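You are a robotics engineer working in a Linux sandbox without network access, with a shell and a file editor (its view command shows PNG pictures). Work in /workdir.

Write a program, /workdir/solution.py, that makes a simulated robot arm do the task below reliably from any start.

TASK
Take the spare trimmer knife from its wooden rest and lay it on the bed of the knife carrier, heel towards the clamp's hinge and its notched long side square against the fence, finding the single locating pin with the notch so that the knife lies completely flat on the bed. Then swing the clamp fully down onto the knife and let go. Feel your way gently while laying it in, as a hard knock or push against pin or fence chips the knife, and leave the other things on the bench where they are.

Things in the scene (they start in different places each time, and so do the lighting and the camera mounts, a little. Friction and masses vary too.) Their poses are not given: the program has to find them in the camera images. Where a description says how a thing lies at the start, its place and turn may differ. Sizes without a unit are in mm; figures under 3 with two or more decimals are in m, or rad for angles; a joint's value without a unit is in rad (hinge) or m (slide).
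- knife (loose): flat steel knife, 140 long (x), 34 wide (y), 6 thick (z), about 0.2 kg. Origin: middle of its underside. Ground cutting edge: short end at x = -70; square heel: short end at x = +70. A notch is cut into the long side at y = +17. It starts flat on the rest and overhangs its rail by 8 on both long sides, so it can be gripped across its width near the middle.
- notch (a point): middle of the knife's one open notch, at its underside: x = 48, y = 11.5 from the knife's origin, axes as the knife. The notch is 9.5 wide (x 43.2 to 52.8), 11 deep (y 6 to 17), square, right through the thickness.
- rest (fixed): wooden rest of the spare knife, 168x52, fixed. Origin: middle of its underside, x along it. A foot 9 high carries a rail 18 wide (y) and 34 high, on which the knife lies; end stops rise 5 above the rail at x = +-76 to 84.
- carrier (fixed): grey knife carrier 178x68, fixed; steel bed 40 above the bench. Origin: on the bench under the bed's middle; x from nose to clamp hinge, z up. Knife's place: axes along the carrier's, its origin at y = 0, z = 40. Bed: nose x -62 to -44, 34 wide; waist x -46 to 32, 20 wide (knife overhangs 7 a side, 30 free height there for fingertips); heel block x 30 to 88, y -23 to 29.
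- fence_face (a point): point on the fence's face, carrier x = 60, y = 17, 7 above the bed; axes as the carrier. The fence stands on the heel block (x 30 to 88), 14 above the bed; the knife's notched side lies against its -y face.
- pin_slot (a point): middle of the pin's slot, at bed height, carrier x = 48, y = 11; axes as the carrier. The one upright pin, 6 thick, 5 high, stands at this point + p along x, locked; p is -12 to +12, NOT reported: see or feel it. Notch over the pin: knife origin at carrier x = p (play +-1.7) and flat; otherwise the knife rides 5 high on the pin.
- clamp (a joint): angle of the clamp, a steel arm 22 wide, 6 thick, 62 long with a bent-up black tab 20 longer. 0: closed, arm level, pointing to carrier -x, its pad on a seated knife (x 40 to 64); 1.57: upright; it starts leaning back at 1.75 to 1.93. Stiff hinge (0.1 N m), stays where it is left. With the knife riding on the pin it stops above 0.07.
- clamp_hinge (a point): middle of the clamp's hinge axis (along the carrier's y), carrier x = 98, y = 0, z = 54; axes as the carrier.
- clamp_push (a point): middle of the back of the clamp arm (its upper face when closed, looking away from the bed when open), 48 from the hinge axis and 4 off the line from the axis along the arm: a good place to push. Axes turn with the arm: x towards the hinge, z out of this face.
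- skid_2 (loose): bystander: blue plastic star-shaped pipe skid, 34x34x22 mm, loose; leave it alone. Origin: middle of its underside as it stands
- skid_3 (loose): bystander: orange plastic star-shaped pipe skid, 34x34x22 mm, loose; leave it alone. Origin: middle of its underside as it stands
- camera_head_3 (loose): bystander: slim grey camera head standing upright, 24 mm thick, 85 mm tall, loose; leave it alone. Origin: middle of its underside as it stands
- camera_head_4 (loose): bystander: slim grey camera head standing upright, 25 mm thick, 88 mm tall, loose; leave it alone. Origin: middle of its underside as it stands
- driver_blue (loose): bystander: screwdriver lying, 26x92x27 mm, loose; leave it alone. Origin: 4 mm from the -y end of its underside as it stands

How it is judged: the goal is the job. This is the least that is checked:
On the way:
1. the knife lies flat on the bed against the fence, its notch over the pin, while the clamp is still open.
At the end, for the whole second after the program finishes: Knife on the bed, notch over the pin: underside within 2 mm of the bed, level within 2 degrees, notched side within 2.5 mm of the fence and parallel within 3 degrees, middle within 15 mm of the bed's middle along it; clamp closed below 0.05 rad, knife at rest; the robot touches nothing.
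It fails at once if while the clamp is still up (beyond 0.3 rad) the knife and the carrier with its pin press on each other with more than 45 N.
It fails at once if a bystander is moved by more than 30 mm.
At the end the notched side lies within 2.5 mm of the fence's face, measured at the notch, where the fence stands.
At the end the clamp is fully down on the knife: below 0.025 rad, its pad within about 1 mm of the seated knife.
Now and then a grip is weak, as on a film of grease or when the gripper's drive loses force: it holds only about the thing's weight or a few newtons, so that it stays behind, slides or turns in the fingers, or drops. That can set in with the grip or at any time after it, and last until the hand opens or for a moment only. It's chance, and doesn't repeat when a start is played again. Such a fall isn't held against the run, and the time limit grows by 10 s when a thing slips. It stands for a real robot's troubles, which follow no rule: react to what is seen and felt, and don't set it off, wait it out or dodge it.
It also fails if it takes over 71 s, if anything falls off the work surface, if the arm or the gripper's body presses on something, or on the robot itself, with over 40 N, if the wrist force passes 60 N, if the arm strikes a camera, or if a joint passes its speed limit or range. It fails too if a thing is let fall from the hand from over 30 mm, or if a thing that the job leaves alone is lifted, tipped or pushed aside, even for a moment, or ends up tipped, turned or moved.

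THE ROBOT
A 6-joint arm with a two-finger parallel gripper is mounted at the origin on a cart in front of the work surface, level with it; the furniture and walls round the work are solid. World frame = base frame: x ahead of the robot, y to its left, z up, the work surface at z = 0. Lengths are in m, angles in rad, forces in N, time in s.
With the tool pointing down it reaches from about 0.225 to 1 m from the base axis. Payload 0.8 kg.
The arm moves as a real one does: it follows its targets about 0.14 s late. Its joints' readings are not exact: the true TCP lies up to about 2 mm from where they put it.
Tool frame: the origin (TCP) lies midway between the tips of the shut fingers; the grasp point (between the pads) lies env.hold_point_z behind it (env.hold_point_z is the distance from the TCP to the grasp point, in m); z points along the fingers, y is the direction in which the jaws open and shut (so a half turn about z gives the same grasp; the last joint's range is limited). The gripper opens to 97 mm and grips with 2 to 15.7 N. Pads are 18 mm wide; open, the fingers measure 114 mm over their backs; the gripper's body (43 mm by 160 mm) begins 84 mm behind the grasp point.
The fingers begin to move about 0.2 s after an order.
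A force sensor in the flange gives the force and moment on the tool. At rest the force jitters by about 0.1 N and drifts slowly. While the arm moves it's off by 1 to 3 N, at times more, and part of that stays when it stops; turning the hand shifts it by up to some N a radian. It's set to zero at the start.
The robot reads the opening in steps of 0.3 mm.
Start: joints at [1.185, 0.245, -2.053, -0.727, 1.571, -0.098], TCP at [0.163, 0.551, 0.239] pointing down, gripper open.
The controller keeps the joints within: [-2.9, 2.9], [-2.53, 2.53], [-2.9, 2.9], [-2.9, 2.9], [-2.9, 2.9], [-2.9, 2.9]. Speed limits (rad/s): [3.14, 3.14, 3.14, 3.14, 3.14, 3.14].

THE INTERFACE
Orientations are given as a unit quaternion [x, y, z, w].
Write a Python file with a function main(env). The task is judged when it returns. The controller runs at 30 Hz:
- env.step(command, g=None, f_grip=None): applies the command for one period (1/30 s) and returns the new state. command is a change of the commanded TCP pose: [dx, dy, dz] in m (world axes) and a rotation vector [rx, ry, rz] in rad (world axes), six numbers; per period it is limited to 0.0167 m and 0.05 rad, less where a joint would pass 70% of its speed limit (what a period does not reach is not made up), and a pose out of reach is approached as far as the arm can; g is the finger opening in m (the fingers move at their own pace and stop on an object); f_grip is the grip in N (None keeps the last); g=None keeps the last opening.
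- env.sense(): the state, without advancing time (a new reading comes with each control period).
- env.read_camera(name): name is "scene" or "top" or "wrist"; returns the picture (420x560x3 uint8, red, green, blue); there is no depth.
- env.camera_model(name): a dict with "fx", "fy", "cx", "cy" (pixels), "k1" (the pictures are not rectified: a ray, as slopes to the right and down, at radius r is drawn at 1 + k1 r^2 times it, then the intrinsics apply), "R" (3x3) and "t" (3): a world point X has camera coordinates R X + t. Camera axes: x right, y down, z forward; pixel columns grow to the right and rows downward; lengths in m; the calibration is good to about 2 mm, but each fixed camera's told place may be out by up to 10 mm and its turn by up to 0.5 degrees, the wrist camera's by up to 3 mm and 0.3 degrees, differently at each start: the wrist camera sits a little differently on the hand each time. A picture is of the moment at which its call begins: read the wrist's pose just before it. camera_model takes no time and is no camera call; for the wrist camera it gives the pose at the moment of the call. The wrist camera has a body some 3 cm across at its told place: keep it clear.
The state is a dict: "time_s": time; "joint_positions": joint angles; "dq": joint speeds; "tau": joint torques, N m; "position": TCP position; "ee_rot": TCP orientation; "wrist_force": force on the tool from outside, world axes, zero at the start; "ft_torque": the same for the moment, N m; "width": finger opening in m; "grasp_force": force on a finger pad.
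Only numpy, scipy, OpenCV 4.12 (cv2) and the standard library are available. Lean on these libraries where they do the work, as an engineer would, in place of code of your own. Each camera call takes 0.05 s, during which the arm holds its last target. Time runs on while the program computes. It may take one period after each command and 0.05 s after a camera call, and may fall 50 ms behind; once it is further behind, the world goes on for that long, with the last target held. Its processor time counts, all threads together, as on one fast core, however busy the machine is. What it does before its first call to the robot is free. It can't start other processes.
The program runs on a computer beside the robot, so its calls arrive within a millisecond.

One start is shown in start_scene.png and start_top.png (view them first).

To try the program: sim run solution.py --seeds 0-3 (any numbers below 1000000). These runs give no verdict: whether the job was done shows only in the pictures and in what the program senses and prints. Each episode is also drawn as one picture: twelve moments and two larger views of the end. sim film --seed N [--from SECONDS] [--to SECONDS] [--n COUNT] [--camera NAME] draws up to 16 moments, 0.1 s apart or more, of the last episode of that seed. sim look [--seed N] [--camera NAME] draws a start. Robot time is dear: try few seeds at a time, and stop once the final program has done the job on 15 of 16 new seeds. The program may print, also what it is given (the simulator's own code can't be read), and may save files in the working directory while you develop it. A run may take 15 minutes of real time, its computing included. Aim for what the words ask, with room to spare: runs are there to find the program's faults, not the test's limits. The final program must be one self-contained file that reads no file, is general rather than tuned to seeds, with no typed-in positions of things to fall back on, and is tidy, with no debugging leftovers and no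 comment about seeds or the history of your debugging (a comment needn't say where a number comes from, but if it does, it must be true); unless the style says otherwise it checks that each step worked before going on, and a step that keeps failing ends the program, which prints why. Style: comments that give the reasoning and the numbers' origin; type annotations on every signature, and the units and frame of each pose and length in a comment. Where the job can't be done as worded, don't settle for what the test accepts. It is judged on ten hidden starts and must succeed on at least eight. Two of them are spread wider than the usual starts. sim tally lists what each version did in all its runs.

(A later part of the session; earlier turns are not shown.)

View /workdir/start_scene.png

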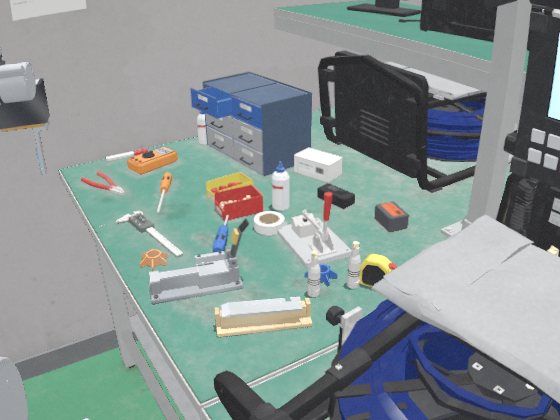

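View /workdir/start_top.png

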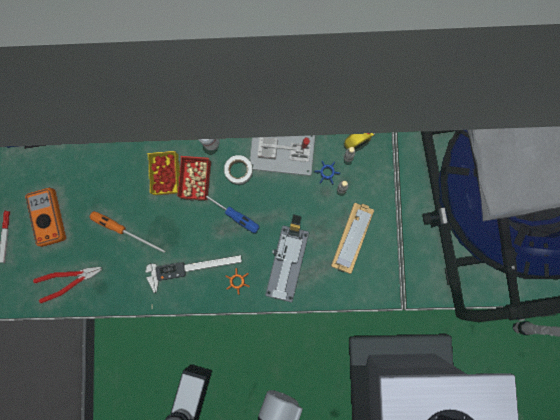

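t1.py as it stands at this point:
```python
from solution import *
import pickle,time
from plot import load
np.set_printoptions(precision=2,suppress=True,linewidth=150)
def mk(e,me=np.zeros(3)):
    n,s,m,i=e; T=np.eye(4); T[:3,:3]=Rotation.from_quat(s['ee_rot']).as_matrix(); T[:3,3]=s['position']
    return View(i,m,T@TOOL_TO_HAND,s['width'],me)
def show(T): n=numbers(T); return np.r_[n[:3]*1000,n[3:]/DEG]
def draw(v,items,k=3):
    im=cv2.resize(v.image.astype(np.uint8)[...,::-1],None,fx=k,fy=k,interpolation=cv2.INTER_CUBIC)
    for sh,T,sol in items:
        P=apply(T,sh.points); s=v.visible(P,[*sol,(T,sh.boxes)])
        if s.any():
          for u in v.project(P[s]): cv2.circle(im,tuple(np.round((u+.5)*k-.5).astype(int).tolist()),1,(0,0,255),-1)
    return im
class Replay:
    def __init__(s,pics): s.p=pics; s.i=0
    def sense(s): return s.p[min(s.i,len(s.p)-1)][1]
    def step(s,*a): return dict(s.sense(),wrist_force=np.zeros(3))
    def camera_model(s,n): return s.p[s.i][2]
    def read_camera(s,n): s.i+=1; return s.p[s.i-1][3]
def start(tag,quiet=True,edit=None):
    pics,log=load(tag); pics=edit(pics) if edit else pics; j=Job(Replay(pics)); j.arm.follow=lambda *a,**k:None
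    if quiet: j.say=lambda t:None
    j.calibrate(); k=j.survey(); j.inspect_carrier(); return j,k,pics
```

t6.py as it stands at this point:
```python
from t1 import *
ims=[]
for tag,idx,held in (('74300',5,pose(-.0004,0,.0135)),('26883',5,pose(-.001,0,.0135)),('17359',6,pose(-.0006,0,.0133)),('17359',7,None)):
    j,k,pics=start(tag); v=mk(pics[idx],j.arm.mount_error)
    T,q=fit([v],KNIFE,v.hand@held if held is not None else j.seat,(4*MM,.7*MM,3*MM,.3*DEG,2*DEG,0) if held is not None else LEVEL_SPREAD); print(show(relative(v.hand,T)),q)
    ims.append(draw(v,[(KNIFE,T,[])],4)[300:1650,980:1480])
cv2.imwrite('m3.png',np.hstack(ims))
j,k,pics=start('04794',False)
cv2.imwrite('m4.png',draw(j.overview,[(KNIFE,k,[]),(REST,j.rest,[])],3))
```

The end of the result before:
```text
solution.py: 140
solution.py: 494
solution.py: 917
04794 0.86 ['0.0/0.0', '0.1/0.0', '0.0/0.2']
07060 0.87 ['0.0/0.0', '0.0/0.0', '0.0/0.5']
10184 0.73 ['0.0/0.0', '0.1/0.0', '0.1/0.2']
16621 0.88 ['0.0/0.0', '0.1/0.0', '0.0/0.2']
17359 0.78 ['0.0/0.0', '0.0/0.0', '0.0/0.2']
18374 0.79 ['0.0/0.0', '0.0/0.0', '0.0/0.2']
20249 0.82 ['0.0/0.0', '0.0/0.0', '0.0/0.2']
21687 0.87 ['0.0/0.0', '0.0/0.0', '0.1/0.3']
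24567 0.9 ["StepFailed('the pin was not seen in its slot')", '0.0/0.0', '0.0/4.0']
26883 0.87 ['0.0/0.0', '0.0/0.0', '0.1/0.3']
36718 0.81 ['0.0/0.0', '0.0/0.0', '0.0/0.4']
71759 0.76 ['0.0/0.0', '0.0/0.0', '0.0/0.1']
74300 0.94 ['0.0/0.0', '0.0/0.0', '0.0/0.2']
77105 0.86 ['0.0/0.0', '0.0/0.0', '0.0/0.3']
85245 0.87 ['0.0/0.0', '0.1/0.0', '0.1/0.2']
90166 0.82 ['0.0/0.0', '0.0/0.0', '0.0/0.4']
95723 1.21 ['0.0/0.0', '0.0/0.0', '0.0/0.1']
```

```bash
cd /workdir; cat > t6.py <<'E'
from t1 import *
j0,k0,p=start('24567'); im=p[1][3].copy(); im[:int(mk(p[1]).project(k0[:3,3]+[-.01,0,0])[1])]=70
v=mk((*p[1][:3],im)); r=find_rest(v,np.array([.6,v.eye[1]]),.45); print(show(r),show(j0.rest),show(j0.carrier),[show(c) for c in find_carriers(v,r[:2,3],.3,3)])
E
python3 t6.py; sed -n '1,175p' solution.py
```

```bash
cd /workdir; sed -n '355,650p' solution.py
```

```bash
cd /workdir; sed -n '650,$p' solution.py
```

```text
[440.   362.72  34.    10.     0.     0.  ] [444.55 366.29  -0.09   9.02   0.     0.  ] [418.41 215.47  -0.95  10.22   0.     0.  ] [array([140.  , 602.72,  15.  , -15.  ,   0.  ,   0.  ]), array([210.  , 147.72,  15.  , -90.  ,   0.  ,   0.  ]), array([155.  , 197.72,  15.  ,   0.  ,   0.  ,   0.  ])]
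"""Lay the spare trimmer knife in its carrier and close the clamp on it.

Plan: the top camera finds the rest and the carrier roughly; the wrist camera fits edge models
of the carrier, its pin, the clamp and the knife; the last millimetres to the bed and to the
fence, and the clamp's closing, are felt with the wrist's force sensor.

Conventions: lengths in m, angles in rad, forces in N, times in s; "world" is the robot's base
frame. A Pose is a 4x4 matrix that takes points of a thing's own frame to the frame named in the
comment. Tables of shapes are written in mm and scaled by MM. Sizes come from the task's
description, except those marked "measured", which were taken from wrist-camera pictures.
"""
from __future__ import annotations

from dataclasses import dataclass
from itertools import product
from typing import Any, Sequence

import cv2
import numpy as np
from scipy.ndimage import uniform_filter1d
from scipy.optimize import differential_evolution, least_squares
from scipy.signal import fftconvolve
from scipy.spatial.transform import Rotation

cv2.setNumThreads(1)

Array = np.ndarray
Pose = np.ndarray
MM = 1e-3
DEG = np.pi / 180


class StepFailed(Exception):
    """A step did not work; the text says why."""


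class Mishap(StepFailed):
    """A slip or a bump, after which the knife can be put down and taken up afresh."""


# ---------------------------------------------------------------------------------- poses

def pose(x: float = 0, y: float = 0, z: float = 0,
         yaw: float = 0, pitch: float = 0, roll: float = 0) -> Pose:
    """Pose from a shift (m) and turns about z, the new y and the new x (rad)."""
    out = np.eye(4)
    out[:3, :3] = Rotation.from_euler("ZYX", [yaw, pitch, roll]).as_matrix()
    out[:3, 3] = x, y, z
    return out


def numbers(frame: Pose) -> Array:
    """Inverse of pose(): x, y, z (m), yaw, pitch, roll (rad)."""
    return np.r_[frame[:3, 3], Rotation.from_matrix(frame[:3, :3]).as_euler("ZYX")]


def apply(frame: Pose, points: Array) -> Array:
    """Points (m, the thing's own frame) in the frame that the pose is given in."""
    return points @ frame[:3, :3].T + frame[:3, 3]


def relative(base: Pose, frame: Pose) -> Pose:
    """`frame` as seen from `base`; both are given in one common frame."""
    return np.linalg.solve(base, frame)


# The "hand" frame is the tool frame turned over: origin at the TCP, z up the fingers, x towards
# the wrist camera. A hand that points straight down then has only a yaw, like the things do.
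TOOL_TO_HAND = pose(roll=np.pi)


# --------------------------------------------------------------------------------- shapes

@dataclass
class Shape:
    """Edges to look for, and the solid that hides things, in m in the thing's own frame."""
    points: Array    # (n, 3) samples along the edges
    tangents: Array  # (n, 3) unit directions of the edges there
    boxes: Array     # (m, 3, 2) lower and upper bounds of the boxes that make up the solid


def solid(boxes: Sequence[Sequence[float]]) -> Array:
    """Boxes given as (x0, x1, y0, y1, z0, z1) in mm, as an (m, 3, 2) array in m."""
    return np.array(boxes, float).reshape(-1, 3, 2) * MM


def shape(lines: Sequence[Sequence[Sequence[float]]], boxes: Sequence[Sequence[float]],
          spacing: float = 2.0) -> Shape:
    """Shape from polylines, sampled every `spacing`, and boxes; all arguments in mm."""
    points, tangents = [], []
    for line in lines:
        corners = np.array(line, float)
        for a, b in zip(corners[:-1], corners[1:]):
            length = np.linalg.norm(b - a)
            count = max(1, round(length / spacing))
            points.append(a + np.outer((np.arange(count) + 0.5) / count, b - a))
            tangents.append(np.tile((b - a) / length, (count, 1)))
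    return Shape(np.vstack(points) * MM, np.vstack(tangents), solid(boxes))


def level(z: float, *corners: tuple[float, float]) -> list[tuple[float, float, float]]:
    """Polyline through (x, y) corners at height z (mm)."""
    return [(x, y, z) for x, y in corners]


def rectangle(x0: float, x1: float, y0: float, y1: float, z: float) -> list[tuple[float, float, float]]:
    """Level rectangle (mm)."""
    return level(z, (x0, y0), (x1, y0), (x1, y1), (x0, y1), (x0, y0))


def circle(x: float, y: float, z: float, radius: float) -> list[tuple[float, float, float]]:
    """Level circle (mm) as a polygon of 12 sides."""
    turns = np.linspace(0, 2 * np.pi, 13)
    return level(z, *zip(x + radius * np.cos(turns), y + radius * np.sin(turns)))


# Carrier frame, m.
BED_Z = 40 * MM
PIN_SLOT = np.array([48, 11, 40]) * MM
HINGE = np.array([98, 0, 54]) * MM
# Knife frame, m.
KNIFE_WIDTH = 34 * MM
KNIFE_THICKNESS = 6 * MM
NOTCH = np.array([48, 11.5, 0]) * MM
RAIL_Z = 34 * MM  # world height of the top of the rest's rail

# Measured: the base plate's place and height, the fence's back, the slot and the six screws.
SCREWS = [(102, 27, 14), (102, -27, 14), (-56, 27, 14), (-56, -27, 14), (38, 22, 56), (80, 22, 56)]
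CARRIER = shape(
    [level(40, (30, 10), (-44, 10), (-44, 17), (-62, 17), (-62, -17), (-44, -17), (-44, -10),
           (30, -10), (30, -23), (86, -23)),
     rectangle(30.2, 87.7, 17.1, 26.8, 54), rectangle(32.2, 63.8, 8.6, 13.4, 40),
     rectangle(-65.6, 111.4, -33.5, 33.5, 8.5), *[circle(*screw, 2.2) for screw in SCREWS]],
    [(-62, -44, -17, 17, 10, 40), (-46, 32, -10, 10, 10, 40), (30, 88, -23, 29, 10, 40),
     (30, 88, 17, 27, 40, 54), (86, 108, -20, 20, 10, 62), (-65.5, 111.3, -33.4, 33.4, 0, 8.5)])
# Room (m, carrier frame) taken by the open clamp at any of its angles, and by the pin's lock knob (measured).
CARRIER_FITTINGS = solid([(88, 146, -12, 12, 54, 138), (30, 66, 29, 45, 20, 38)])

REST = shape([rectangle(-83.5, 83.5, -25.5, 25.5, 8), rectangle(76, 84, -9, 9, 39), rectangle(-84, -76, -9, 9, 39)],
             [(-83.4, 83.4, -25.4, 25.4, 0, 8), (-84, 84, -9, 9, 0, 34), (76, 84, -9, 9, 0, 39), (-84, -76, -9, 9, 0, 39)])

# Measured: the ground bevel is 12 long, and the top face shows 0.15 smaller all round than the solid.
KNIFE = shape(
    [[*level(6, (-58, -16.85), (69.85, -16.85), (69.85, 16.85), (52.9, 16.85), (52.9, 5.85), (43.1, 5.85),
             (43.1, 16.85), (-58, 16.85)), (-70, 16.85, 0.5), (-70, -16.85, 0.5), (-58, -16.85, 6)]],
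    [(-58, 43.1, -16.85, 16.85, 0, 6), (43.1, 52.9, -16.85, 5.85, 0, 6), (52.9, 69.85, -16.85, 16.85, 0, 6),
     (-70, -58, -16.85, 16.85, 0, 0.5)], spacing=1.5)
KNIFE_UNDERSIDE = shape(
    [level(0, (43.2, 17), (-70, 17), (-70, -17), (70, -17), (70, 17), (52.8, 17), (52.8, 6), (43.2, 6), (43.2, 17))],
    KNIFE.boxes / MM, spacing=1.5)

# Clamp frame: origin on the hinge, axes as the carrier's when closed. Measured: the brass pad's
# face (8 under the arm's line) and the tab's tip (81 out, 12 up).
CLAMP = shape(
    [rectangle(-57.5, -34.5, -11, 11, -8), [(-57.5, -11, -2), (-57.5, 11, -2)],
     [(-63, -10, 3), (-81, -10, 12), (-81, 10, 12), (-63, 10, 3)],
     [(-12, -11, 4), (-62, -11, 4)], [(-12, 11, 4), (-62, 11, 4)]],
    [(-62, 0, -11, 11, -2, 4), (-57.5, -34.5, -11, 11, -8, -2)])


def clamp_pose(carrier: Pose, angle: float) -> Pose:
    """The clamp's pose (world) at a hinge angle (rad), from the carrier's pose (world)."""
    return carrier @ pose(*HINGE, pitch=angle)


def hand_boxes(width: float) -> Array:
    """Generous boxes (m, hand frame) round the fingers and the body at an opening (m); measured."""
    half = width / 2 / MM
    boxes = [(-22.5, 22.5, -81, 81, 103, 140)]
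    for side in (-1, 1):
        for reach, inner, outer, z0, z1 in ((11, -1, 9, -1, 30), (14, -1, 12, 30, 70), (16, -1, 50, 66, 95)):
            boxes.append((-reach, reach, *sorted((side * (half + inner), side * (half + outer))), z0, z1))
    return solid(boxes)
```

```text

def find_blocks(view: View, layers: Sequence[tuple[Array, Sequence[tuple[float, float, float]]]],
                centre: Array, reach: float, height: float, count: int) -> list[Pose]:
    """Likeliest level poses (world, at `height`) of an oblong within `reach` (m) of `centre` (m, world).

    The masks are laid flat on the plane at `height` (m) and matched with a turning template. Each
    layer is a mask and nested rectangles (length mm, width mm, weight): the weight is spread over
    the ring that a rectangle adds to the one before. Which end is which is left open.
    """
    cell, half = 5 * MM, 22  # the template spans +-22 cells, enough for the carrier and its margin
    axis = steps(reach + half * cell, cell)
    grid = np.stack(np.meshgrid(centre[0] + axis, centre[1] + axis, [height], indexing="ij"), -1)[:, :, 0]
    pixels = view.project(grid)
    flats = [view.sample(pixels, cv2.GaussianBlur(mask, (0, 0), 1.0)) for mask, _ in layers]
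    grid = grid[half:-half, half:-half]
    dx, dy = np.mgrid[-half:half + 1, -half:half + 1] * cell / MM
    yaws = np.arange(-90, 90, 5) * DEG
    scores = np.zeros((len(yaws), *grid.shape[:2]), np.float32)
    for score, yaw in zip(scores, yaws):
        along = np.abs(dx * np.cos(yaw) + dy * np.sin(yaw))
        across = np.abs(dy * np.cos(yaw) - dx * np.sin(yaw))
        for flat, (_, rectangles) in zip(flats, layers):
            template, inner = np.zeros(dx.shape, np.float32), np.zeros(dx.shape, bool)
            for length, width, weight in rectangles:
                outer = (along < length / 2) & (across < width / 2)
                template[outer & ~inner] = weight / (outer & ~inner).sum()
                inner = outer
            score += fftconvolve(flat, template, "valid")
    best, found = scores.max(0), []
    for _ in range(count):
        i, j = np.unravel_index(np.argmax(best), best.shape)
        found.append(pose(*grid[i, j], yaws[np.argmax(scores[:, i, j])]))
        # Rule out the same thing shifted along itself, but not a neighbour alongside.
        local = apply(np.linalg.inv(found[-1]), grid)
        best[(np.abs(local[..., 0]) < 80 * MM) & (np.abs(local[..., 1]) < 30 * MM)] = -np.inf
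    return found


def find_rest(view: View, centre: Array, reach: float) -> Pose:
    """Likeliest pose (world, at the rail's height) of the rest, a steel strip framed by wood; see find_blocks."""
    steel, wood = colours(view.image)
    layers = [(wood, [(134, 28, -0.3), (168, 54, 1.0), (190, 76, -0.5)]),
              (steel, [(134, 30, 0.4), (160, 56, -0.3)])]
    return find_blocks(view, layers, centre, reach, RAIL_Z, 1)[0]


def find_carriers(view: View, centre: Array, reach: float, count: int) -> list[Pose]:
    """Likely poses (world) of the middle of the carrier's base, a free-standing grey oblong; see find_blocks."""
    steel, wood = colours(view.image)
    layers = [(steel, [(176, 66, 1.0), (204, 96, -0.8)]), (wood, [(176, 66, -1.0)])]
    return find_blocks(view, layers, centre, reach, 15 * MM, count)


def steps(reach: float, step: float) -> Array:
    """Offsets from -reach to +reach."""
    return np.arange(-round(reach / step), round(reach / step) + 1) * step


def find_pin(view: View, carrier: Pose) -> tuple[float, float]:
    """The pin's shift p (m) along its slot, and how much brighter than the slot it is (a ratio)."""
    along = steps(15 * MM, 0.1 * MM)
    # The pin's rounded head shows about 4 above the bed.
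    grid = np.stack(np.meshgrid(along, steps(1 * MM, 0.5 * MM), [4 * MM], indexing="ij"), -1)[:, :, 0]
    profile = view.sample(view.project(apply(carrier, PIN_SLOT + grid))).mean((1, 2))
    dark = np.percentile(profile, 30)
    # Clipping makes a half-shaded pin as even as a lit one; the window is the pin's 6 mm.
    bright = np.clip(profile - dark, 0, 45)
    window = uniform_filter1d(bright, 61)
    window[np.abs(along) > 12.3 * MM] = 0
    best = np.argmax(window)
    shift = along[window > 0.97 * window[best]].mean()
    return float(shift), float((profile[best] + 5) / (dark + 5))


def find_clamp_angle(view: View, carrier: Pose) -> float:
    """The clamp's angle (rad): the one at which its visible edges match the picture best."""
    field, angles, scores = view.edge_field(1.0), np.arange(-0.04, 2.0, 0.02), []
    for angle in angles:
        frame = clamp_pose(carrier, angle)
        seen = view.visible(apply(frame, CLAMP.points), [(frame, CLAMP.boxes)])
        scores.append(match_scores(view, field, CLAMP, frame[None], seen)[0] if seen.sum() > 20 else -1)
    return float(angles[np.argmax(scores)])


def refit(view: View, expected: Pose, rival: Pose, spread: Sequence[float]) -> tuple[Pose, float]:
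    """Fit the knife near its expected pose (world), or near a rival pose if that is clearly better.

    On the carrier it is steel on steel among many parallel edges, so the fits look only close by.
    """
    first, second = (fit([view], KNIFE, start, spread, reaches=(2.5, 2, 1.5)) for start in (expected, rival))
    return second if second[1] > first[1] + 0.05 else first


def notch_shows(view: View, knife: Pose) -> float:
    """The share of the notch's opening that does not look like steel, for a knife's pose (world)."""
    opening = NOTCH + np.array(list(product(steps(3, 1.5), steps(4, 2), [3]))) * MM
    return 1 - float(view.sample(view.project(apply(knife, opening))[None], colours(view.image)[0]).mean())


def find_loose_knife(views: Sequence[View], centre: Array, hunches: Sequence[Pose],
                     solids: Sequence[Solid]) -> tuple[Pose, float]:
    """Pose (world) of a knife lying anyhow near `centre` (m, world), and the share of its edges found.

    Level poses on a grid, and the `hunches` (world), are starting points; the best few are freed in
    all six degrees of freedom. Two views apart give the height and the tilt.
    """
    fields = [view.edge_field(2.0) for view in views]
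    steels = [cv2.GaussianBlur(colours(view.image)[0], (0, 0), 2) for view in views]
    outline = shape([rectangle(-70, 70, -17, 17, 5)], [], spacing=8)
    every = np.ones(len(outline.points), bool)
    face = np.array(list(product(steps(60, 20), (-10, 10), [6]))) * MM

    def cost(poses: Array) -> Array:
        middles = face @ poses[:, :3, :3].transpose(0, 2, 1) + poses[:, None, :3, 3]
        return -sum(match_scores(view, field, outline, poses, every)
                    + 0.4 * view.sample(view.project(middles), steel).mean(1)
                    for view, field, steel in zip(views, fields, steels))

    # Starting points: free-standing steel strips in each view, on the bench or propped up.
    starts = list(hunches)
    for view, height in product(views, (6 * MM, 30 * MM)):
        steel = colours(view.image)[0]
        strips = find_blocks(view, [(steel, [(138, 32, 1.0), (160, 54, -0.8)])], centre, 0.11, height, 2)
        starts += [strip @ pose(z=-KNIFE_THICKNESS) for strip in strips]
    distinct: list[Pose] = []
    for start in starts:
        offsets = [numbers(relative(other, start)) for other in distinct]
        if not any((np.abs(o[:3]) < (20 * MM, 8 * MM, 30 * MM)).all() and abs(np.sin(o[3])) < 0.2 for o in offsets):
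            distinct.append(start)

    reach = np.array([25 * MM, 16 * MM, 24 * MM, 16 * DEG, 28 * DEG, 35 * DEG])
    found = []
    for start in distinct:
        result = differential_evolution(lambda offsets: cost(poses_around(start, offsets.T)), np.c_[-reach, reach],
                                        strategy="randtobest1bin", popsize=15, maxiter=30, recombination=0.9,
                                        mutation=(0.4, 0.8), x0=np.zeros(6), polish=False, vectorized=True,
                                        updating="deferred", rng=0)
        found.append((result.fun, start @ pose(*result.x)))
    # The outline is symmetric; the notch and the bevel tell which way round, and which way up, it lies.
    ways = [pose(), pose(yaw=np.pi), pose(z=KNIFE_THICKNESS, roll=np.pi), pose(z=KNIFE_THICKNESS, yaw=np.pi, roll=np.pi)]
    fits = [fit(views, thing, frame @ way, FREE_SPREAD, solids)
            for _, frame in sorted(found, key=lambda item: item[0])[:2]
            for way, thing in zip(ways, (KNIFE, KNIFE, KNIFE_UNDERSIDE, KNIFE_UNDERSIDE))]
    # Near ties go to the right way up, which is the only way that the knife can be laid in from.
    return max(fits, key=lambda item: item[1] + 0.03 * item[0][2, 2]
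               + 0.1 * sum(notch_shows(view, item[0]) for view in views))


def anything_stands(view: View, knife_path: Sequence[Pose], known: Sequence[Solid]) -> bool:
    """Whether the picture shows an unknown thing, not low blue plastic, where knife and fingers will sweep."""
    local = np.array(list(product(steps(85, 5), steps(35, 5), [0]))) * MM
    cell = 4 * MM
    swept = np.unique(np.round(np.vstack([apply(frame, local)[:, :2] for frame in knife_path]) / cell), axis=0) * cell
    padded = [(frame, boxes + np.array([-4, 4]) * MM) for frame, boxes in known]
    # A standing thing covers both its foot and the points above it; a mark on the bench only one.
    odd, hidden = [], []
    for z in (0, 40 * MM):
        points = np.c_[swept, np.full(len(swept), z)]
        ground = view.eye + (points - view.eye) * view.eye[2] / (view.eye[2] - z)
        red, green, _ = np.log(view.sample(view.project(points)[None])[0] + 4).T
        hidden.append(~view.visible(ground, padded))
        odd.append(red - green > -0.12)
    standing = np.all(np.logical_or(odd, hidden), axis=0) & ~np.all(hidden, axis=0)
    return bool(standing.sum() * cell ** 2 > 120 * MM ** 2)


# ------------------------------------------------------------------------------------ arm

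PERIOD = 1 / 30
LAG = 0.14       # s by which the arm follows its targets
CATCH_UP = 9     # periods until it has all but arrived
BUMP = 11.0      # N of change within 0.13 s that is a collision; moving and turning alone give up to 5
UP = np.array([0.0, 0.0, 1.0])
START_SAG = np.array([0.25, 0.55, 0.95]) * MM  # world: commanded less measured TCP before the first move (measured)


class Arm:
    """Guarded moves, fingers and pictures. All poses are the hand frame's, in the world."""

    def __init__(self, env: Any) -> None:
        self.env = env
        self.state = env.sense()
        # What has been commanded, as the arguments of pose(); at first it points straight down.
        self.target = np.r_[self.state["position"] + START_SAG, numbers(self.hand)[3], 0, 0]
        self.mount_error = np.zeros(3)  # m, hand frame: the wrist camera's true less its told place
        self.holding = False            # while set, every period checks that the knife is between the fingers

    @property
    def hand(self) -> Pose:
        """The measured pose."""
        tool = pose(*self.state["position"])
        tool[:3, :3] = Rotation.from_quat(self.state["ee_rot"]).as_matrix()
        return tool @ TOOL_TO_HAND

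    @property
    def aim(self) -> Pose:
        """The commanded pose."""
        return pose(*self.target)

    def command(self, target: Array, width: float | None = None, grip: float | None = None) -> None:
        """One control period towards `target` (arguments of pose()), with an opening (m) and a grip (N)."""
        turn = Rotation.from_euler("ZYX", target[3:]) * Rotation.from_euler("ZYX", self.target[3:]).inv()
        self.state = self.env.step(np.r_[target[:3] - self.target[:3], turn.as_rotvec()], width, grip)
        self.target = target.copy()
        if self.holding and abs(self.state["width"] - KNIFE_WIDTH) > 2 * MM:
            raise Mishap("the knife is not between the fingers")

    def nudge(self, shift: Array) -> None:
        """One control period with a small shift (m, world)."""
        self.command(self.target + np.r_[shift, 0, 0, 0])

    def hold(self, periods: int = CATCH_UP) -> Array:
        """Stand still; returns the mean wrist force (N, world) over the later half of the time."""
        forces = []
        for _ in range(periods):
            self.command(self.target)
            forces.append(self.state["wrist_force"])
        return np.mean(forces[periods // 2:], axis=0)

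    def follow(self, goals: Sequence[Pose], speed: float = 0.25, width: float | None = None) -> None:
        """Pass through poses at `speed` (m/s), rounding starts, corners and stops over a third of a second.

        `width` (m) is ordered on the way. On a collision the arm goes back along its path and
        Mishap is raised.
        """
        knots = [self.target]
        for goal in goals:
            knot = numbers(goal)
            # Yaw is counted from the arm's bearing, so the last joint never turns through its limit.
            knot[3] = bearing(goal) + wrapped(knot[3] - bearing(goal))
            knots.append(knot)
        legs = np.diff(knots, axis=0)
        turn_rate = 1.1  # rad/s, under the controller's 1.5
        durations = np.maximum(np.linalg.norm(legs[:, :3], axis=1) / speed,
                               np.linalg.norm(legs[:, 3:], axis=1) / turn_rate)
        times = np.r_[0, np.cumsum(durations + 1e-6)]
        clock = np.arange(-5, np.ceil(times[-1] / PERIOD) + 6) * PERIOD
        path = np.column_stack([np.interp(clock, times, column) for column in np.transpose(knots)])
        path = uniform_filter1d(path, 11, axis=0, mode="nearest")
        forces = [self.state["wrist_force"]] * 4
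        for index, target in enumerate(path):
            self.command(target, width)
            forces.append(self.state["wrist_force"])
            if np.linalg.norm(forces[-1] - forces[-5]) > BUMP:
                for earlier in path[index::-1][1:16]:
                    self.command(earlier)
                raise Mishap("the hand ran into something")

    def lift_off(self, height: float) -> None:
        """Rise slowly by `height` (m) out of a contact, whose fading force follow() would take for a collision."""
        for _ in range(round(height / MM)):
            self.nudge(UP * MM)
        self.hold(6)

    def feel(self, shift: Array, speed: float, zero: Array, *limits: Array) -> Array | None:
        """Creep by up to `shift` (m, world) at `speed` (m/s), until a contact force reaches one of the limits.

        `zero` is the force reading in free air; a limit is the force that a surface would put on
        the hand (N, world). Returns the limit that was reached, or None at the end of the way.
        """
        start, distance = self.target[:3].copy(), np.linalg.norm(shift)
        direction = shift / distance
        for along in np.arange(0, distance + 3 * MM, speed * PERIOD):
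            felt = self.state["wrist_force"] - zero
            gone = self.state["position"] - start
            reached = next((limit for limit in limits if felt @ limit > limit @ limit), None)
            if reached is not None or gone @ direction > distance:
                break
            # No steering: the joints' own controllers remove a lasting error, and a second loop
            # round them hunts to and fro on their stiction.
            self.command(np.r_[start + along * direction, self.target[3:]])
        # The command is ahead of the arm; taking that back keeps the force from building up.
        self.nudge(-direction * speed * LAG)
        return reached

    def drag(self, shift: Array, zero: Array, force: float) -> None:
        """Move by a level `shift` (m, world) at 20 mm/s, giving way vertically to bear down with `force` (N)."""
        periods = round(np.linalg.norm(shift) / (20 * MM) / PERIOD)
        for _ in range(periods):
            excess = self.state["wrist_force"][2] - zero[2] - force
            self.nudge(shift / periods + UP * np.clip(excess, -8, 20) * MM * PERIOD)

    def set_fingers(self, width: float, grip: float | None = None) -> float:
        """Order an opening (m) and a grip (N), wait until the fingers stand and return their opening."""
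        widths = []
        # The fingers start 0.2 s late, and the opening is read in steps of 0.3 mm.
        while len(widths) < 10 or (np.ptp(widths[-3:]) > 0.4 * MM and len(widths) < 75):
            self.command(self.target, width, grip)
            widths.append(self.state["width"])
        return widths[-1]

    def look(self, camera: str = "wrist") -> View:
        """Take a picture."""
        self.state = self.env.sense()
        model = self.env.camera_model(camera)
        error = self.mount_error if camera == "wrist" else np.zeros(3)
```

```text
        error = self.mount_error if camera == "wrist" else np.zeros(3)
        return View(self.env.read_camera(camera), model, self.hand, self.state["width"], error)


def wrapped(angle: float) -> float:
    """An angle (rad) brought into -pi to pi."""
    return (angle + np.pi) % (2 * np.pi) - np.pi


def bearing(frame: Pose) -> float:
    """Direction (rad) from the robot's base to a pose (world)."""
    return float(np.arctan2(frame[1, 3], frame[0, 3]))


def upright(frame: Pose, z: float) -> Pose:
    """A level pose at height z (m, world) with the place and the yaw of `frame` (world)."""
    x, y, _, yaw, _, _ = numbers(frame)
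    return pose(x, y, z, yaw)


def collides(points: Array, solids: Sequence[Solid], margin: float) -> bool:
    """Whether any point (m, world) is within `margin` (m) of a solid."""
    for frame, boxes in solids:
        local = apply(np.linalg.inv(frame), points)[:, None]
        if ((local > boxes[..., 0] - margin) & (local < boxes[..., 1] + margin)).all(-1).any():
            return True
    return False


# ----------------------------------------------------------------------------------- task

# Heights of the TCP (m, world).
SURVEY_Z = 0.21  # the wrist camera sees the rest and the carrier together
TRAVEL_Z = 0.155  # the fingertips clear the open clamp, 138 mm high
LOOK_Z = 0.08    # close view, with the whole carrier or knife still in the picture
CLEAR_Z = 0.10   # the fingertips clear the tallest bystander, 88 mm high

GRIP_FORCE = 15.7    # N, all there is: steel comes to no harm
JAWS = 52 * MM       # opening that leaves 9 mm on each side of the knife
CARRY_Z = 70 * MM    # world height of the knife: over the fence's screws (56 mm) even if it slides to the tips
FENCE_GAP = 4.5 * MM  # the slanted way down starts this far from the fence, to which the notch is open,
SLANT_TOP = 18 * MM  # and this high over the bed, above the fence's 14 mm
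SLANT_END = 3.5 * MM  # it meets the fence this high over the bed
FINE = 6 * MM        # m/s, the speed at which the knife meets bed, pin or fence
ATTEMPTS = 5


class Job:
    """The task's steps. Poses are in the world frame unless a comment says otherwise."""

    def __init__(self, env: Any) -> None:
        self.arm = Arm(env)
        self.rest = self.carrier = self.seat = pose()  # seat: the knife's pose when it lies in place
        self.held = pose()  # the knife's pose in the hand frame
        self.overview: View | None = None

    def say(self, text: str) -> None:
        """Report progress."""
        print(f"{self.arm.state['time_s']:5.1f} s  {text}")

    @property
    def fixtures(self) -> list[Solid]:
        """The fixed things that hide the knife or stand in the fingers' way."""
        return [(self.rest, REST.boxes), (self.carrier, CARRIER.boxes)]

    def go_over(self, frame: Pose, z: float, width: float | None = None) -> None:
        """Bring the empty hand, pointing down, to height z (m) over a pose, by way of the travel height."""
        way = [upright(frame, z)]
        if np.linalg.norm(frame[:2, 3] - self.arm.aim[:2, 3]) > 20 * MM:
            way = [upright(self.arm.aim, max(TRAVEL_Z, self.arm.target[2])), upright(frame, max(TRAVEL_Z, z)), *way]
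        self.arm.follow(way, width=width)
        self.arm.hold()

    def calibrate(self) -> None:
        """Find the wrist camera's mounting error from where it sees the pads, whose place is known."""
        view = self.arm.look()
        view.blinds = []
        pads = pad_shape(self.arm.state["width"])
        seen = search(view, pads, view.hand, [steps(4 * MM, MM)] * 2 + [steps(4 * MM, 2 * MM)] + [[0]] * 3)
        seen, share = fit([view], pads, seen, (3 * MM, 3 * MM, 3 * MM, 0, 0, 0))
        if share > 0.6:
            self.arm.mount_error = -relative(view.hand, seen)[:3, 3]
        else:
            self.say("the pads were not made out; going on with the camera's told place, good to 3 mm")

    def survey(self) -> Pose:
        """Find the rest and the carrier; returns the knife's pose, good to a mm or two."""
        arm = self.arm
        top = arm.look("top")
        # The search covers the arm's reach, 0.225 to 1 m, abreast of the top camera.
        rest = find_rest(top, np.array([0.6, top.eye[1]]), 0.45)[:2, 3]
        grid = [steps(15 * MM, 3 * MM), steps(9 * MM, 3 * MM), [0], steps(8 * DEG, 2 * DEG), [0], [0]]

        def both_ways(view: View, thing: Shape, middle: Pose, origin_x: float) -> list[tuple[Pose, float]]:
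            """Fits with either end ahead; `origin_x` (m) is the thing's origin, counted from its middle."""
            guesses = [middle @ pose(yaw=turn) @ pose(origin_x) for turn in (0, np.pi)]
            return [fit([view], thing, search(view, thing, guess, grid), LEVEL_SPREAD) for guess in guesses]

        # The shelf may hide part of a thing from the top camera, so that only chooses where to look from.
        for neighbour in find_carriers(top, rest, 0.3, 3):
            between = rest + np.clip((neighbour[:2, 3] - rest) / 2, -0.12, 0.12)
            # Drawn back 30 mm, the hand does not hide the things' near ends behind its fingers.
            arm.follow([pose(*between, SURVEY_Z) @ pose(-30 * MM)], speed=0.35)
            arm.hold()
            view = self.overview = arm.look()
            knife, share = max(both_ways(view, KNIFE, find_rest(view, rest, 0.12), 0),
                               key=lambda item: item[1] + 0.5 * notch_shows(view, item[0]))
            if share < 0.35:  # a low bar, since from here the knife's edges can merge with the rest's
                continue
            hidden = [(knife, KNIFE.boxes)]
            guess = search(view, REST, upright(knife, 0), grid, hidden)
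            self.rest, _ = fit([view], REST, guess, LEVEL_SPREAD, hidden)
            for middle in find_carriers(view, between, 0.22, 4):
                self.carrier, share = max(both_ways(view, CARRIER, upright(middle, 0), -23 * MM),
                                          key=lambda item: item[1])
                if share > 0.6:  # measured: 0.8 to 0.9 for the carrier, under 0.5 the wrong way round
                    return knife
        raise StepFailed("the carrier and the knife on its rest were not both found")

    def inspect_carrier(self) -> None:
        """Measure the carrier and its pin from close by, at nearly the arm's pose for laying the knife in.

        The errors of the joints' readings and of the camera's mount are then the same for the pin
        and for the notch, and cancel.
        """
        for aside in (0, 8 * MM, -8 * MM):  # another try shifts the hand's shadow
            # The camera, 64 mm ahead of the TCP, comes to stand over the slot.
            self.go_over(self.carrier @ pose(-12 * MM, aside), LOOK_Z, JAWS)
            view = self.arm.look()
            carrier, share = fit([view], CARRIER, self.carrier, LEVEL_SPREAD)
            shift, contrast = find_pin(view, carrier)
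            if share > 0.5 and contrast > 1.5:
                self.carrier, self.seat = carrier, carrier @ pose(shift, 0, BED_Z)
                self.say(f"the pin stands {shift / MM:+.1f} mm from the middle of its slot")
                return
        raise StepFailed("the pin was not seen in its slot")

    def support_height(self, knife: Pose) -> float:
        """Height (m, world) of what is under the knife's middle: the bed, the rail or the bench."""
        bench = self.carrier[2, 3] + MM  # as the camera sees it; the carrier's fit comes out 1 mm low (measured)
        for fixture, half_width, height in ((self.carrier, 20 * MM, BED_Z), (self.rest, 10 * MM, RAIL_Z)):
            x, y, _ = relative(fixture, knife)[:3, 3]
            if abs(x) < 70 * MM and abs(y) < half_width:
                return bench + height
        return bench

    def look_closely(self, guess: Pose) -> Pose | None:
        """The pose of a knife that lies level on the support under `guess`; None if there is no such knife."""
        guess = upright(guess, self.support_height(guess))
        self.go_over(guess, LOOK_Z, JAWS)
        view = self.arm.look()
        near = search(view, KNIFE, guess, [steps(9 * MM, 1.5 * MM)] * 2 + [[0], steps(4.5 * DEG, 1.5 * DEG), [0], [0]])
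        knife, share = refit(view, guess, near, LEVEL_SPREAD)
        # Measured: a knife on the bed, steel on steel, shows 0.6 to 0.85 of its edges; the empty bed 0.3.
        return knife if share > 0.52 else None

    def locate_knife(self, last: Pose) -> Pose:
        """Find the knife, which was last known to be at `last`: right under there, or wherever it has tumbled."""
        knife = self.look_closely(last)
        if knife is not None:
            return knife
        hunches = [upright(last, z) for z in (5 * MM, BED_Z)]
        for z in (TRAVEL_Z, SURVEY_Z):
            views = []
            for aside in (-45 * MM, 45 * MM):
                self.go_over(upright(last, 0) @ pose(-15 * MM, aside), z, width=0.097)
                views.append(self.arm.look())
            knife, share = find_loose_knife(views, last[:2, 3], hunches, self.fixtures)
            if share > 0.52:
                break
        else:
            raise StepFailed("the fallen knife was not found")
        if knife[2, 2] < np.cos(40 * DEG):
            raise StepFailed("the knife lies on its edge or upside down, and this program cannot turn it over")
        if abs(wrapped(numbers(knife)[3] - bearing(knife))) > 2.6:
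            raise StepFailed("the knife's heel points at the robot, beyond the last joint's range")
        lies_flat = knife[2, 2] > np.cos(7 * DEG) and abs(knife[2, 3] - self.support_height(knife)) < 3 * MM
        closer = self.look_closely(knife) if lies_flat else None
        return knife if closer is None else closer

    def plan_grasp(self, knife: Pose) -> tuple[Pose, float] | None:
        """The best hand pose and opening (m) that keep the hand clear of the bench and the fixtures, if any."""
        solids = [*self.fixtures, (self.carrier, CARRIER_FITTINGS)]
        # Points on the hand, in mm in its frame: the underside of its body and of the camera, and the fingers.
        body = [*product((-21, 0, 21), steps(80, 10), [95]), *product((49, 64, 79), (-3, 12, 27), [139])]
        # Best is the middle, so the weight gives no torque, and deep in the pads, so a short slip
        # does not end in a drop. Beyond +6 a finger could meet the fence when laying in.
        for along, depth, opening in product((0, 6, -8, -16, -24, -32), (14, 8, 4, 2, 0, -1.5), (JAWS / MM, 42)):
            across = np.linspace(17, opening / 2 + 9, 5)
            fingers = list(product((-9, 0, 9), np.r_[across, -across], (0, 5, 10, 20, 30, 45, 60)))
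            hand = knife @ pose(along * MM, 0, -depth * MM)
            points = apply(hand, np.array(fingers + body) * MM)
            # The tips may be planned a little into the bench, since the way down is felt.
            if points[:, 2].min() > self.carrier[2, 3] - 2.5 * MM and not collides(points, solids, MM):
                return hand, opening * MM
        return None

    def drag_clear(self, knife: Pose) -> Pose:
        """Draw a knife that lies against a fixture sideways with the fingertips; returns where it should now be."""
        arm = self.arm
        corners = np.array(list(product(steps(70, 10), (-17, 17), [3]))) * MM
        for aside in np.outer((12, 20, 28, 36, 44), (1, -1)).ravel() * MM:
            goal = upright(knife, self.carrier[2, 3] + MM) @ pose(y=aside)
            if not collides(apply(goal, corners), self.fixtures, 0) and self.plan_grasp(goal @ pose(y=-0.3 * aside)):
                break
        else:
            raise StepFailed("the knife lies where the fingers cannot get round it")
        top = knife @ pose(0, 4 * MM * np.sign(aside), KNIFE_THICKNESS)
        self.go_over(top, CLEAR_Z, width=0)
        arm.follow([upright(top, top[2, 3] + 10 * MM)], speed=0.1)
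        zero = arm.hold()
        arm.feel(-UP * 16 * MM, FINE, zero, 5 * UP)
        # Well over the knife's weight, so the tips' friction on it beats its own on the bench.
        arm.drag(goal[:3, 1] * aside, zero, 9)
        arm.lift_off(8 * MM)
        return goal

    def measure_held(self) -> tuple[float, float]:
        """Update the knife's pose in the hand; returns how far it has slid (m) and how far it is tilted (rad)."""
        view = self.arm.look()
        guess = view.hand @ self.held
        # The pads allow only sliding and pitching; the rest is the camera's own error.
        spread = (2 * MM, 0.2 * MM, 2 * MM, 0.1 * DEG, 1.5 * DEG, 0)
        grid = [steps(6 * MM, 1.5 * MM), [0], np.arange(-16, 5, 2) * MM, [0], steps(20 * DEG, 2.5 * DEG), [0]]
        knife, share = refit(view, guess, search(view, KNIFE, guess, grid, blur=1.0), spread)
        x, y, z, yaw, pitch, _ = numbers(relative(view.hand, knife))
        if share < 0.45:
            raise Mishap("the knife is not where it should be in the hand")
        slid = z - self.held[2, 3]
        if abs(slid) > 2.5 * MM:
            self.say(f"the knife has slid {slid / MM:+.1f} mm in the fingers")
        else:  # one picture gives the depth to about 1.5 mm only, so this is noise
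            z = self.held[2, 3]
        self.held = pose(x, y, z, yaw)
        return abs(slid), abs(pitch)

    def pick(self, knife: Pose, grasp: Pose, opening: float) -> None:
        """Grip the knife with the hand at `grasp`, from an opening (m), and check that it lifts."""
        arm = self.arm
        if np.linalg.norm(grasp[:2, 3] - arm.aim[:2, 3]) > 20 * MM:
            self.go_over(grasp @ pose(z=70 * MM), CLEAR_Z + 15 * MM, opening)
        # The fingertips stop above the knife's top, then feel their way: on the bench they touch down.
        above = max(-relative(knife, grasp)[2, 3], 0) + KNIFE_THICKNESS + 4 * MM
        arm.follow([grasp @ pose(z=above + 20 * MM), grasp @ pose(z=above)], speed=0.1, width=opening)
        speed = 14 * MM if grasp[2, 3] > 12 * MM else 4 * MM  # the bench is stiff: 2 N for each mm/s (measured)
        if arm.feel(-grasp[:3, 2] * above, speed, arm.hold(), 4 * UP) is not None:
            arm.nudge(grasp[:3, 2] * MM)
        arm.set_fingers(0, GRIP_FORCE)
        x, _, z = relative(arm.hand, knife)[:3, 3]
        self.held = pose(x, 0, z)  # the fingers have centred and squared it
        arm.holding = True
        arm.lift_off(8 * MM)  # clear of the rest's end stops and of the pin
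        slid, tilt = self.measure_held()
        if slid > 3.5 * MM or tilt > 5 * DEG:
            raise Mishap("the knife stayed behind or turned when lifted")

    def carry(self) -> None:
        """Take the knife to just above its seat, as low as is safe, so that a slip is a short fall."""
        arm = self.arm
        start = arm.aim @ self.held
        hover = upright(self.seat @ pose(y=-FENCE_GAP), CARRY_Z)
        # The heel is first drawn back to the seat's own x, so that it passes in front of the clamp.
        x, y, _ = relative(self.seat, start)[:3, 3]
        corner = self.seat @ pose(min(x, 0), 0.85 * y) if x > 0 else None
        track = [start, hover] if corner is None else [start, corner, hover]
        sweep = [pose(*knot) for a, b in zip(track, track[1:])
                 for knot in np.linspace(numbers(upright(a, 0)), numbers(upright(b, 0)), 12)]
        known = [*self.fixtures, (self.carrier, CARRIER_FITTINGS), (self.rest @ pose(z=RAIL_Z), solid([(-76, 76, -21, 21, 0, 6)]))]
        tall = anything_stands(self.overview, sweep, known)
        z = CLEAR_Z + self.held[2, 3] if tall else CARRY_Z
        way = [pose(z=z - start[2, 3]) @ start, *(upright(frame, z) for frame in track), hover]
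        arm.follow([frame @ np.linalg.inv(self.held) for frame in way], speed=0.2)
        arm.hold()

    def lay(self) -> None:
        """Bring the knife down on a slant until the fence is felt, then down the fence until the bed is felt.

        A joint that reverses sticks for up to 2 mm, which in contact would press with 20 N. On this
        way none has to reverse once the knife touches.
        """
        arm = self.arm
        sideways = self.seat[:3, 1]
        slant = sideways * FENCE_GAP - UP * (SLANT_TOP - SLANT_END)
        bed = 3 * UP  # N: the knife's own 2 N being taken off the fingers, and one more
        fence = -2 * sideways  # N: four times the sensor's noise at this speed

        def height() -> float:
            """The knife's height (m) over the bed."""
            return relative(self.seat, arm.hand @ self.held)[2, 3]

        # The picture puts the notch over the pin. Should the knife still come to ride on the pin,
        # it is lifted and tried again, then a little to either side.
        for shift in (0, 0, 2.5 * MM, -2.5 * MM):
            if self.measure_held()[1] > 6 * DEG:
                raise Mishap("the knife has turned in the fingers")
            arm.follow([self.seat @ pose(shift, -FENCE_GAP, SLANT_TOP) @ np.linalg.inv(self.held)], speed=0.05)
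            zero = arm.hold(6)
            first = arm.feel(1.25 * slant, FINE, zero, bed, fence)
            if first is not bed:
                arm.feel(-UP * (max(height(), 0) + 3 * MM), FINE, zero, bed)
            if height() > 2.2 * MM:  # either on the pin, 5 mm high, or slid down in the fingers
                self.measure_held()
            if height() <= 2.2 * MM:
                break
            self.say("the knife is not down on the bed; lifting it to try again")
            arm.lift_off(SLANT_TOP)
        else:
            raise Mishap("the notch did not find the pin")
        gap = -relative(self.seat, arm.hand @ self.held)[1, 3]
        if gap > 0.6 * MM or first is not fence:  # the bed came first; 3.5 N is more than its friction
            arm.feel(sideways * (max(gap, 0) + 0.6 * MM), FINE / 2, zero, -3.5 * sideways)
        # Left leaning on the fence, the hand would spring forward on opening and skew the knife.
        arm.nudge(-sideways * 0.5 * MM)
        arm.hold(5)
        arm.holding = False
        arm.set_fingers(JAWS)

    def put_down(self) -> None:
        """Open the hand; a knife that is still in it is first lowered until it rests on something."""
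        arm = self.arm
        arm.holding = False
        zero = arm.hold()
        if arm.state["width"] > 3 * MM and arm.state["grasp_force"] > 0.2:
            knife = arm.hand @ self.held
            arm.feel(-UP * (max(knife[2, 3] - self.support_height(knife), 0) + 2 * MM), 2 * FINE, zero, 4 * UP)
        arm.set_fingers(JAWS)
        arm.lift_off(4 * MM)

    def is_seated(self, knife: Pose) -> bool:
        """Whether a knife that was felt flat on the bed is seen to have stayed there, square at the fence."""
        local = relative(self.seat, knife)
        x, y, _ = apply(local, NOTCH) - NOTCH
        askew = numbers(local)[3]
        self.say(f"notch {x / MM:+.1f} mm from the pin, {-y / MM:+.1f} mm from the fence, askew {askew / DEG:+.1f} deg")
        # Along the bed: 1.75 mm of play, and up to 2 mm by which the nose's end passes for the cutting edge.
        return bool(abs(x) < 3.75 * MM and abs(y) < 1.2 * MM and abs(askew) < 1.5 * DEG)

    def seat_knife(self, guess: Pose) -> None:
        """Pick the knife up from wherever it lies and lay it in, until it is felt and seen to be seated."""
        knife = self.locate_knife(guess)
        for _ in range(ATTEMPTS):
            plan, laid = self.plan_grasp(knife), False
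            try:
                if plan is None:
                    self.say("no room for the fingers; drawing the knife clear")
                    last = self.drag_clear(knife)
                else:
                    self.pick(knife, *plan)
                    self.carry()
                    self.lay()
                    last, laid = self.seat, True
            except Mishap as trouble:
                self.say(str(trouble))
                last = self.arm.hand @ self.held if self.arm.holding else knife
                self.put_down()
            knife = self.locate_knife(last)
            if laid and self.is_seated(knife):
                return
        raise StepFailed(f"the knife was not seated in {ATTEMPTS} attempts")

    def close_clamp(self) -> None:
        """Push the clamp over and down with the shut fingertips, then press it home."""
        arm = self.arm
        hinge = self.carrier @ pose(*HINGE)
        # Hinge frame. Leaning back furthest, the tab's tip is 40 mm behind the hinge and 71 mm above it.
        # The fingers, 9 mm to their front, come down 9 mm behind that, and stay above the bystanders.
        behind = hinge @ pose(58 * MM, 0, 54 * MM)
        # Their front edge then rides on the arm's back, 54 to 52 mm from the hinge, short of the tab.
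        arc = [hinge @ pose(9 * MM - radius * np.cos(angle), 0, radius * np.sin(angle))
               for angle, radius in np.linspace((np.pi / 2, 54 * MM), (0.22, 52 * MM), 12)]
        for _ in range(2):
            arm.follow([upright(arm.aim, TRAVEL_Z), upright(behind, TRAVEL_Z)], width=0)
            arm.follow([behind], speed=0.08)
            zero = arm.hold(5)
            arm.follow(arc, speed=0.06)
            arm.hold(5)
            # 9 N at this radius is four times the hinge's friction: only the knife stops the clamp then.
            pressed = arm.feel(-UP * 14 * MM, FINE, zero, 9 * UP) is not None
            arm.hold(5)
            # Closed, the arm's back is 4 mm above the hinge; on a riding knife it is over 3 mm higher.
            excess = relative(hinge, arm.hand)[2, 3] - 4 * MM
            arm.lift_off(8 * MM)
            arm.follow([upright(arm.aim, LOOK_Z + 10 * MM)], speed=0.1)
            arm.follow([upright(self.carrier, LOOK_Z + 10 * MM)], width=JAWS)
            arm.hold()
            angle = find_clamp_angle(arm.look(), self.carrier)
            self.say(f"clamp {'pressed home' if pressed else 'not stopped'} {excess / MM:+.1f} mm from the height "
                     f"expected, seen at {angle:.2f} rad")
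            if pressed and excess < 3.2 * MM and angle < 0.2:
                return
        raise StepFailed("the clamp did not close fully")


def main(env: Any) -> None:
    """Do the job, or print why it could not be done."""
    job = Job(env)
    try:
        job.calibrate()
        knife = job.survey()
        job.inspect_carrier()
        job.seat_knife(knife)
        job.close_clamp()
    except StepFailed as trouble:
        job.say(f"giving up: {trouble}")
    else:
        job.say("done: the knife is seated and the clamp is down")
```

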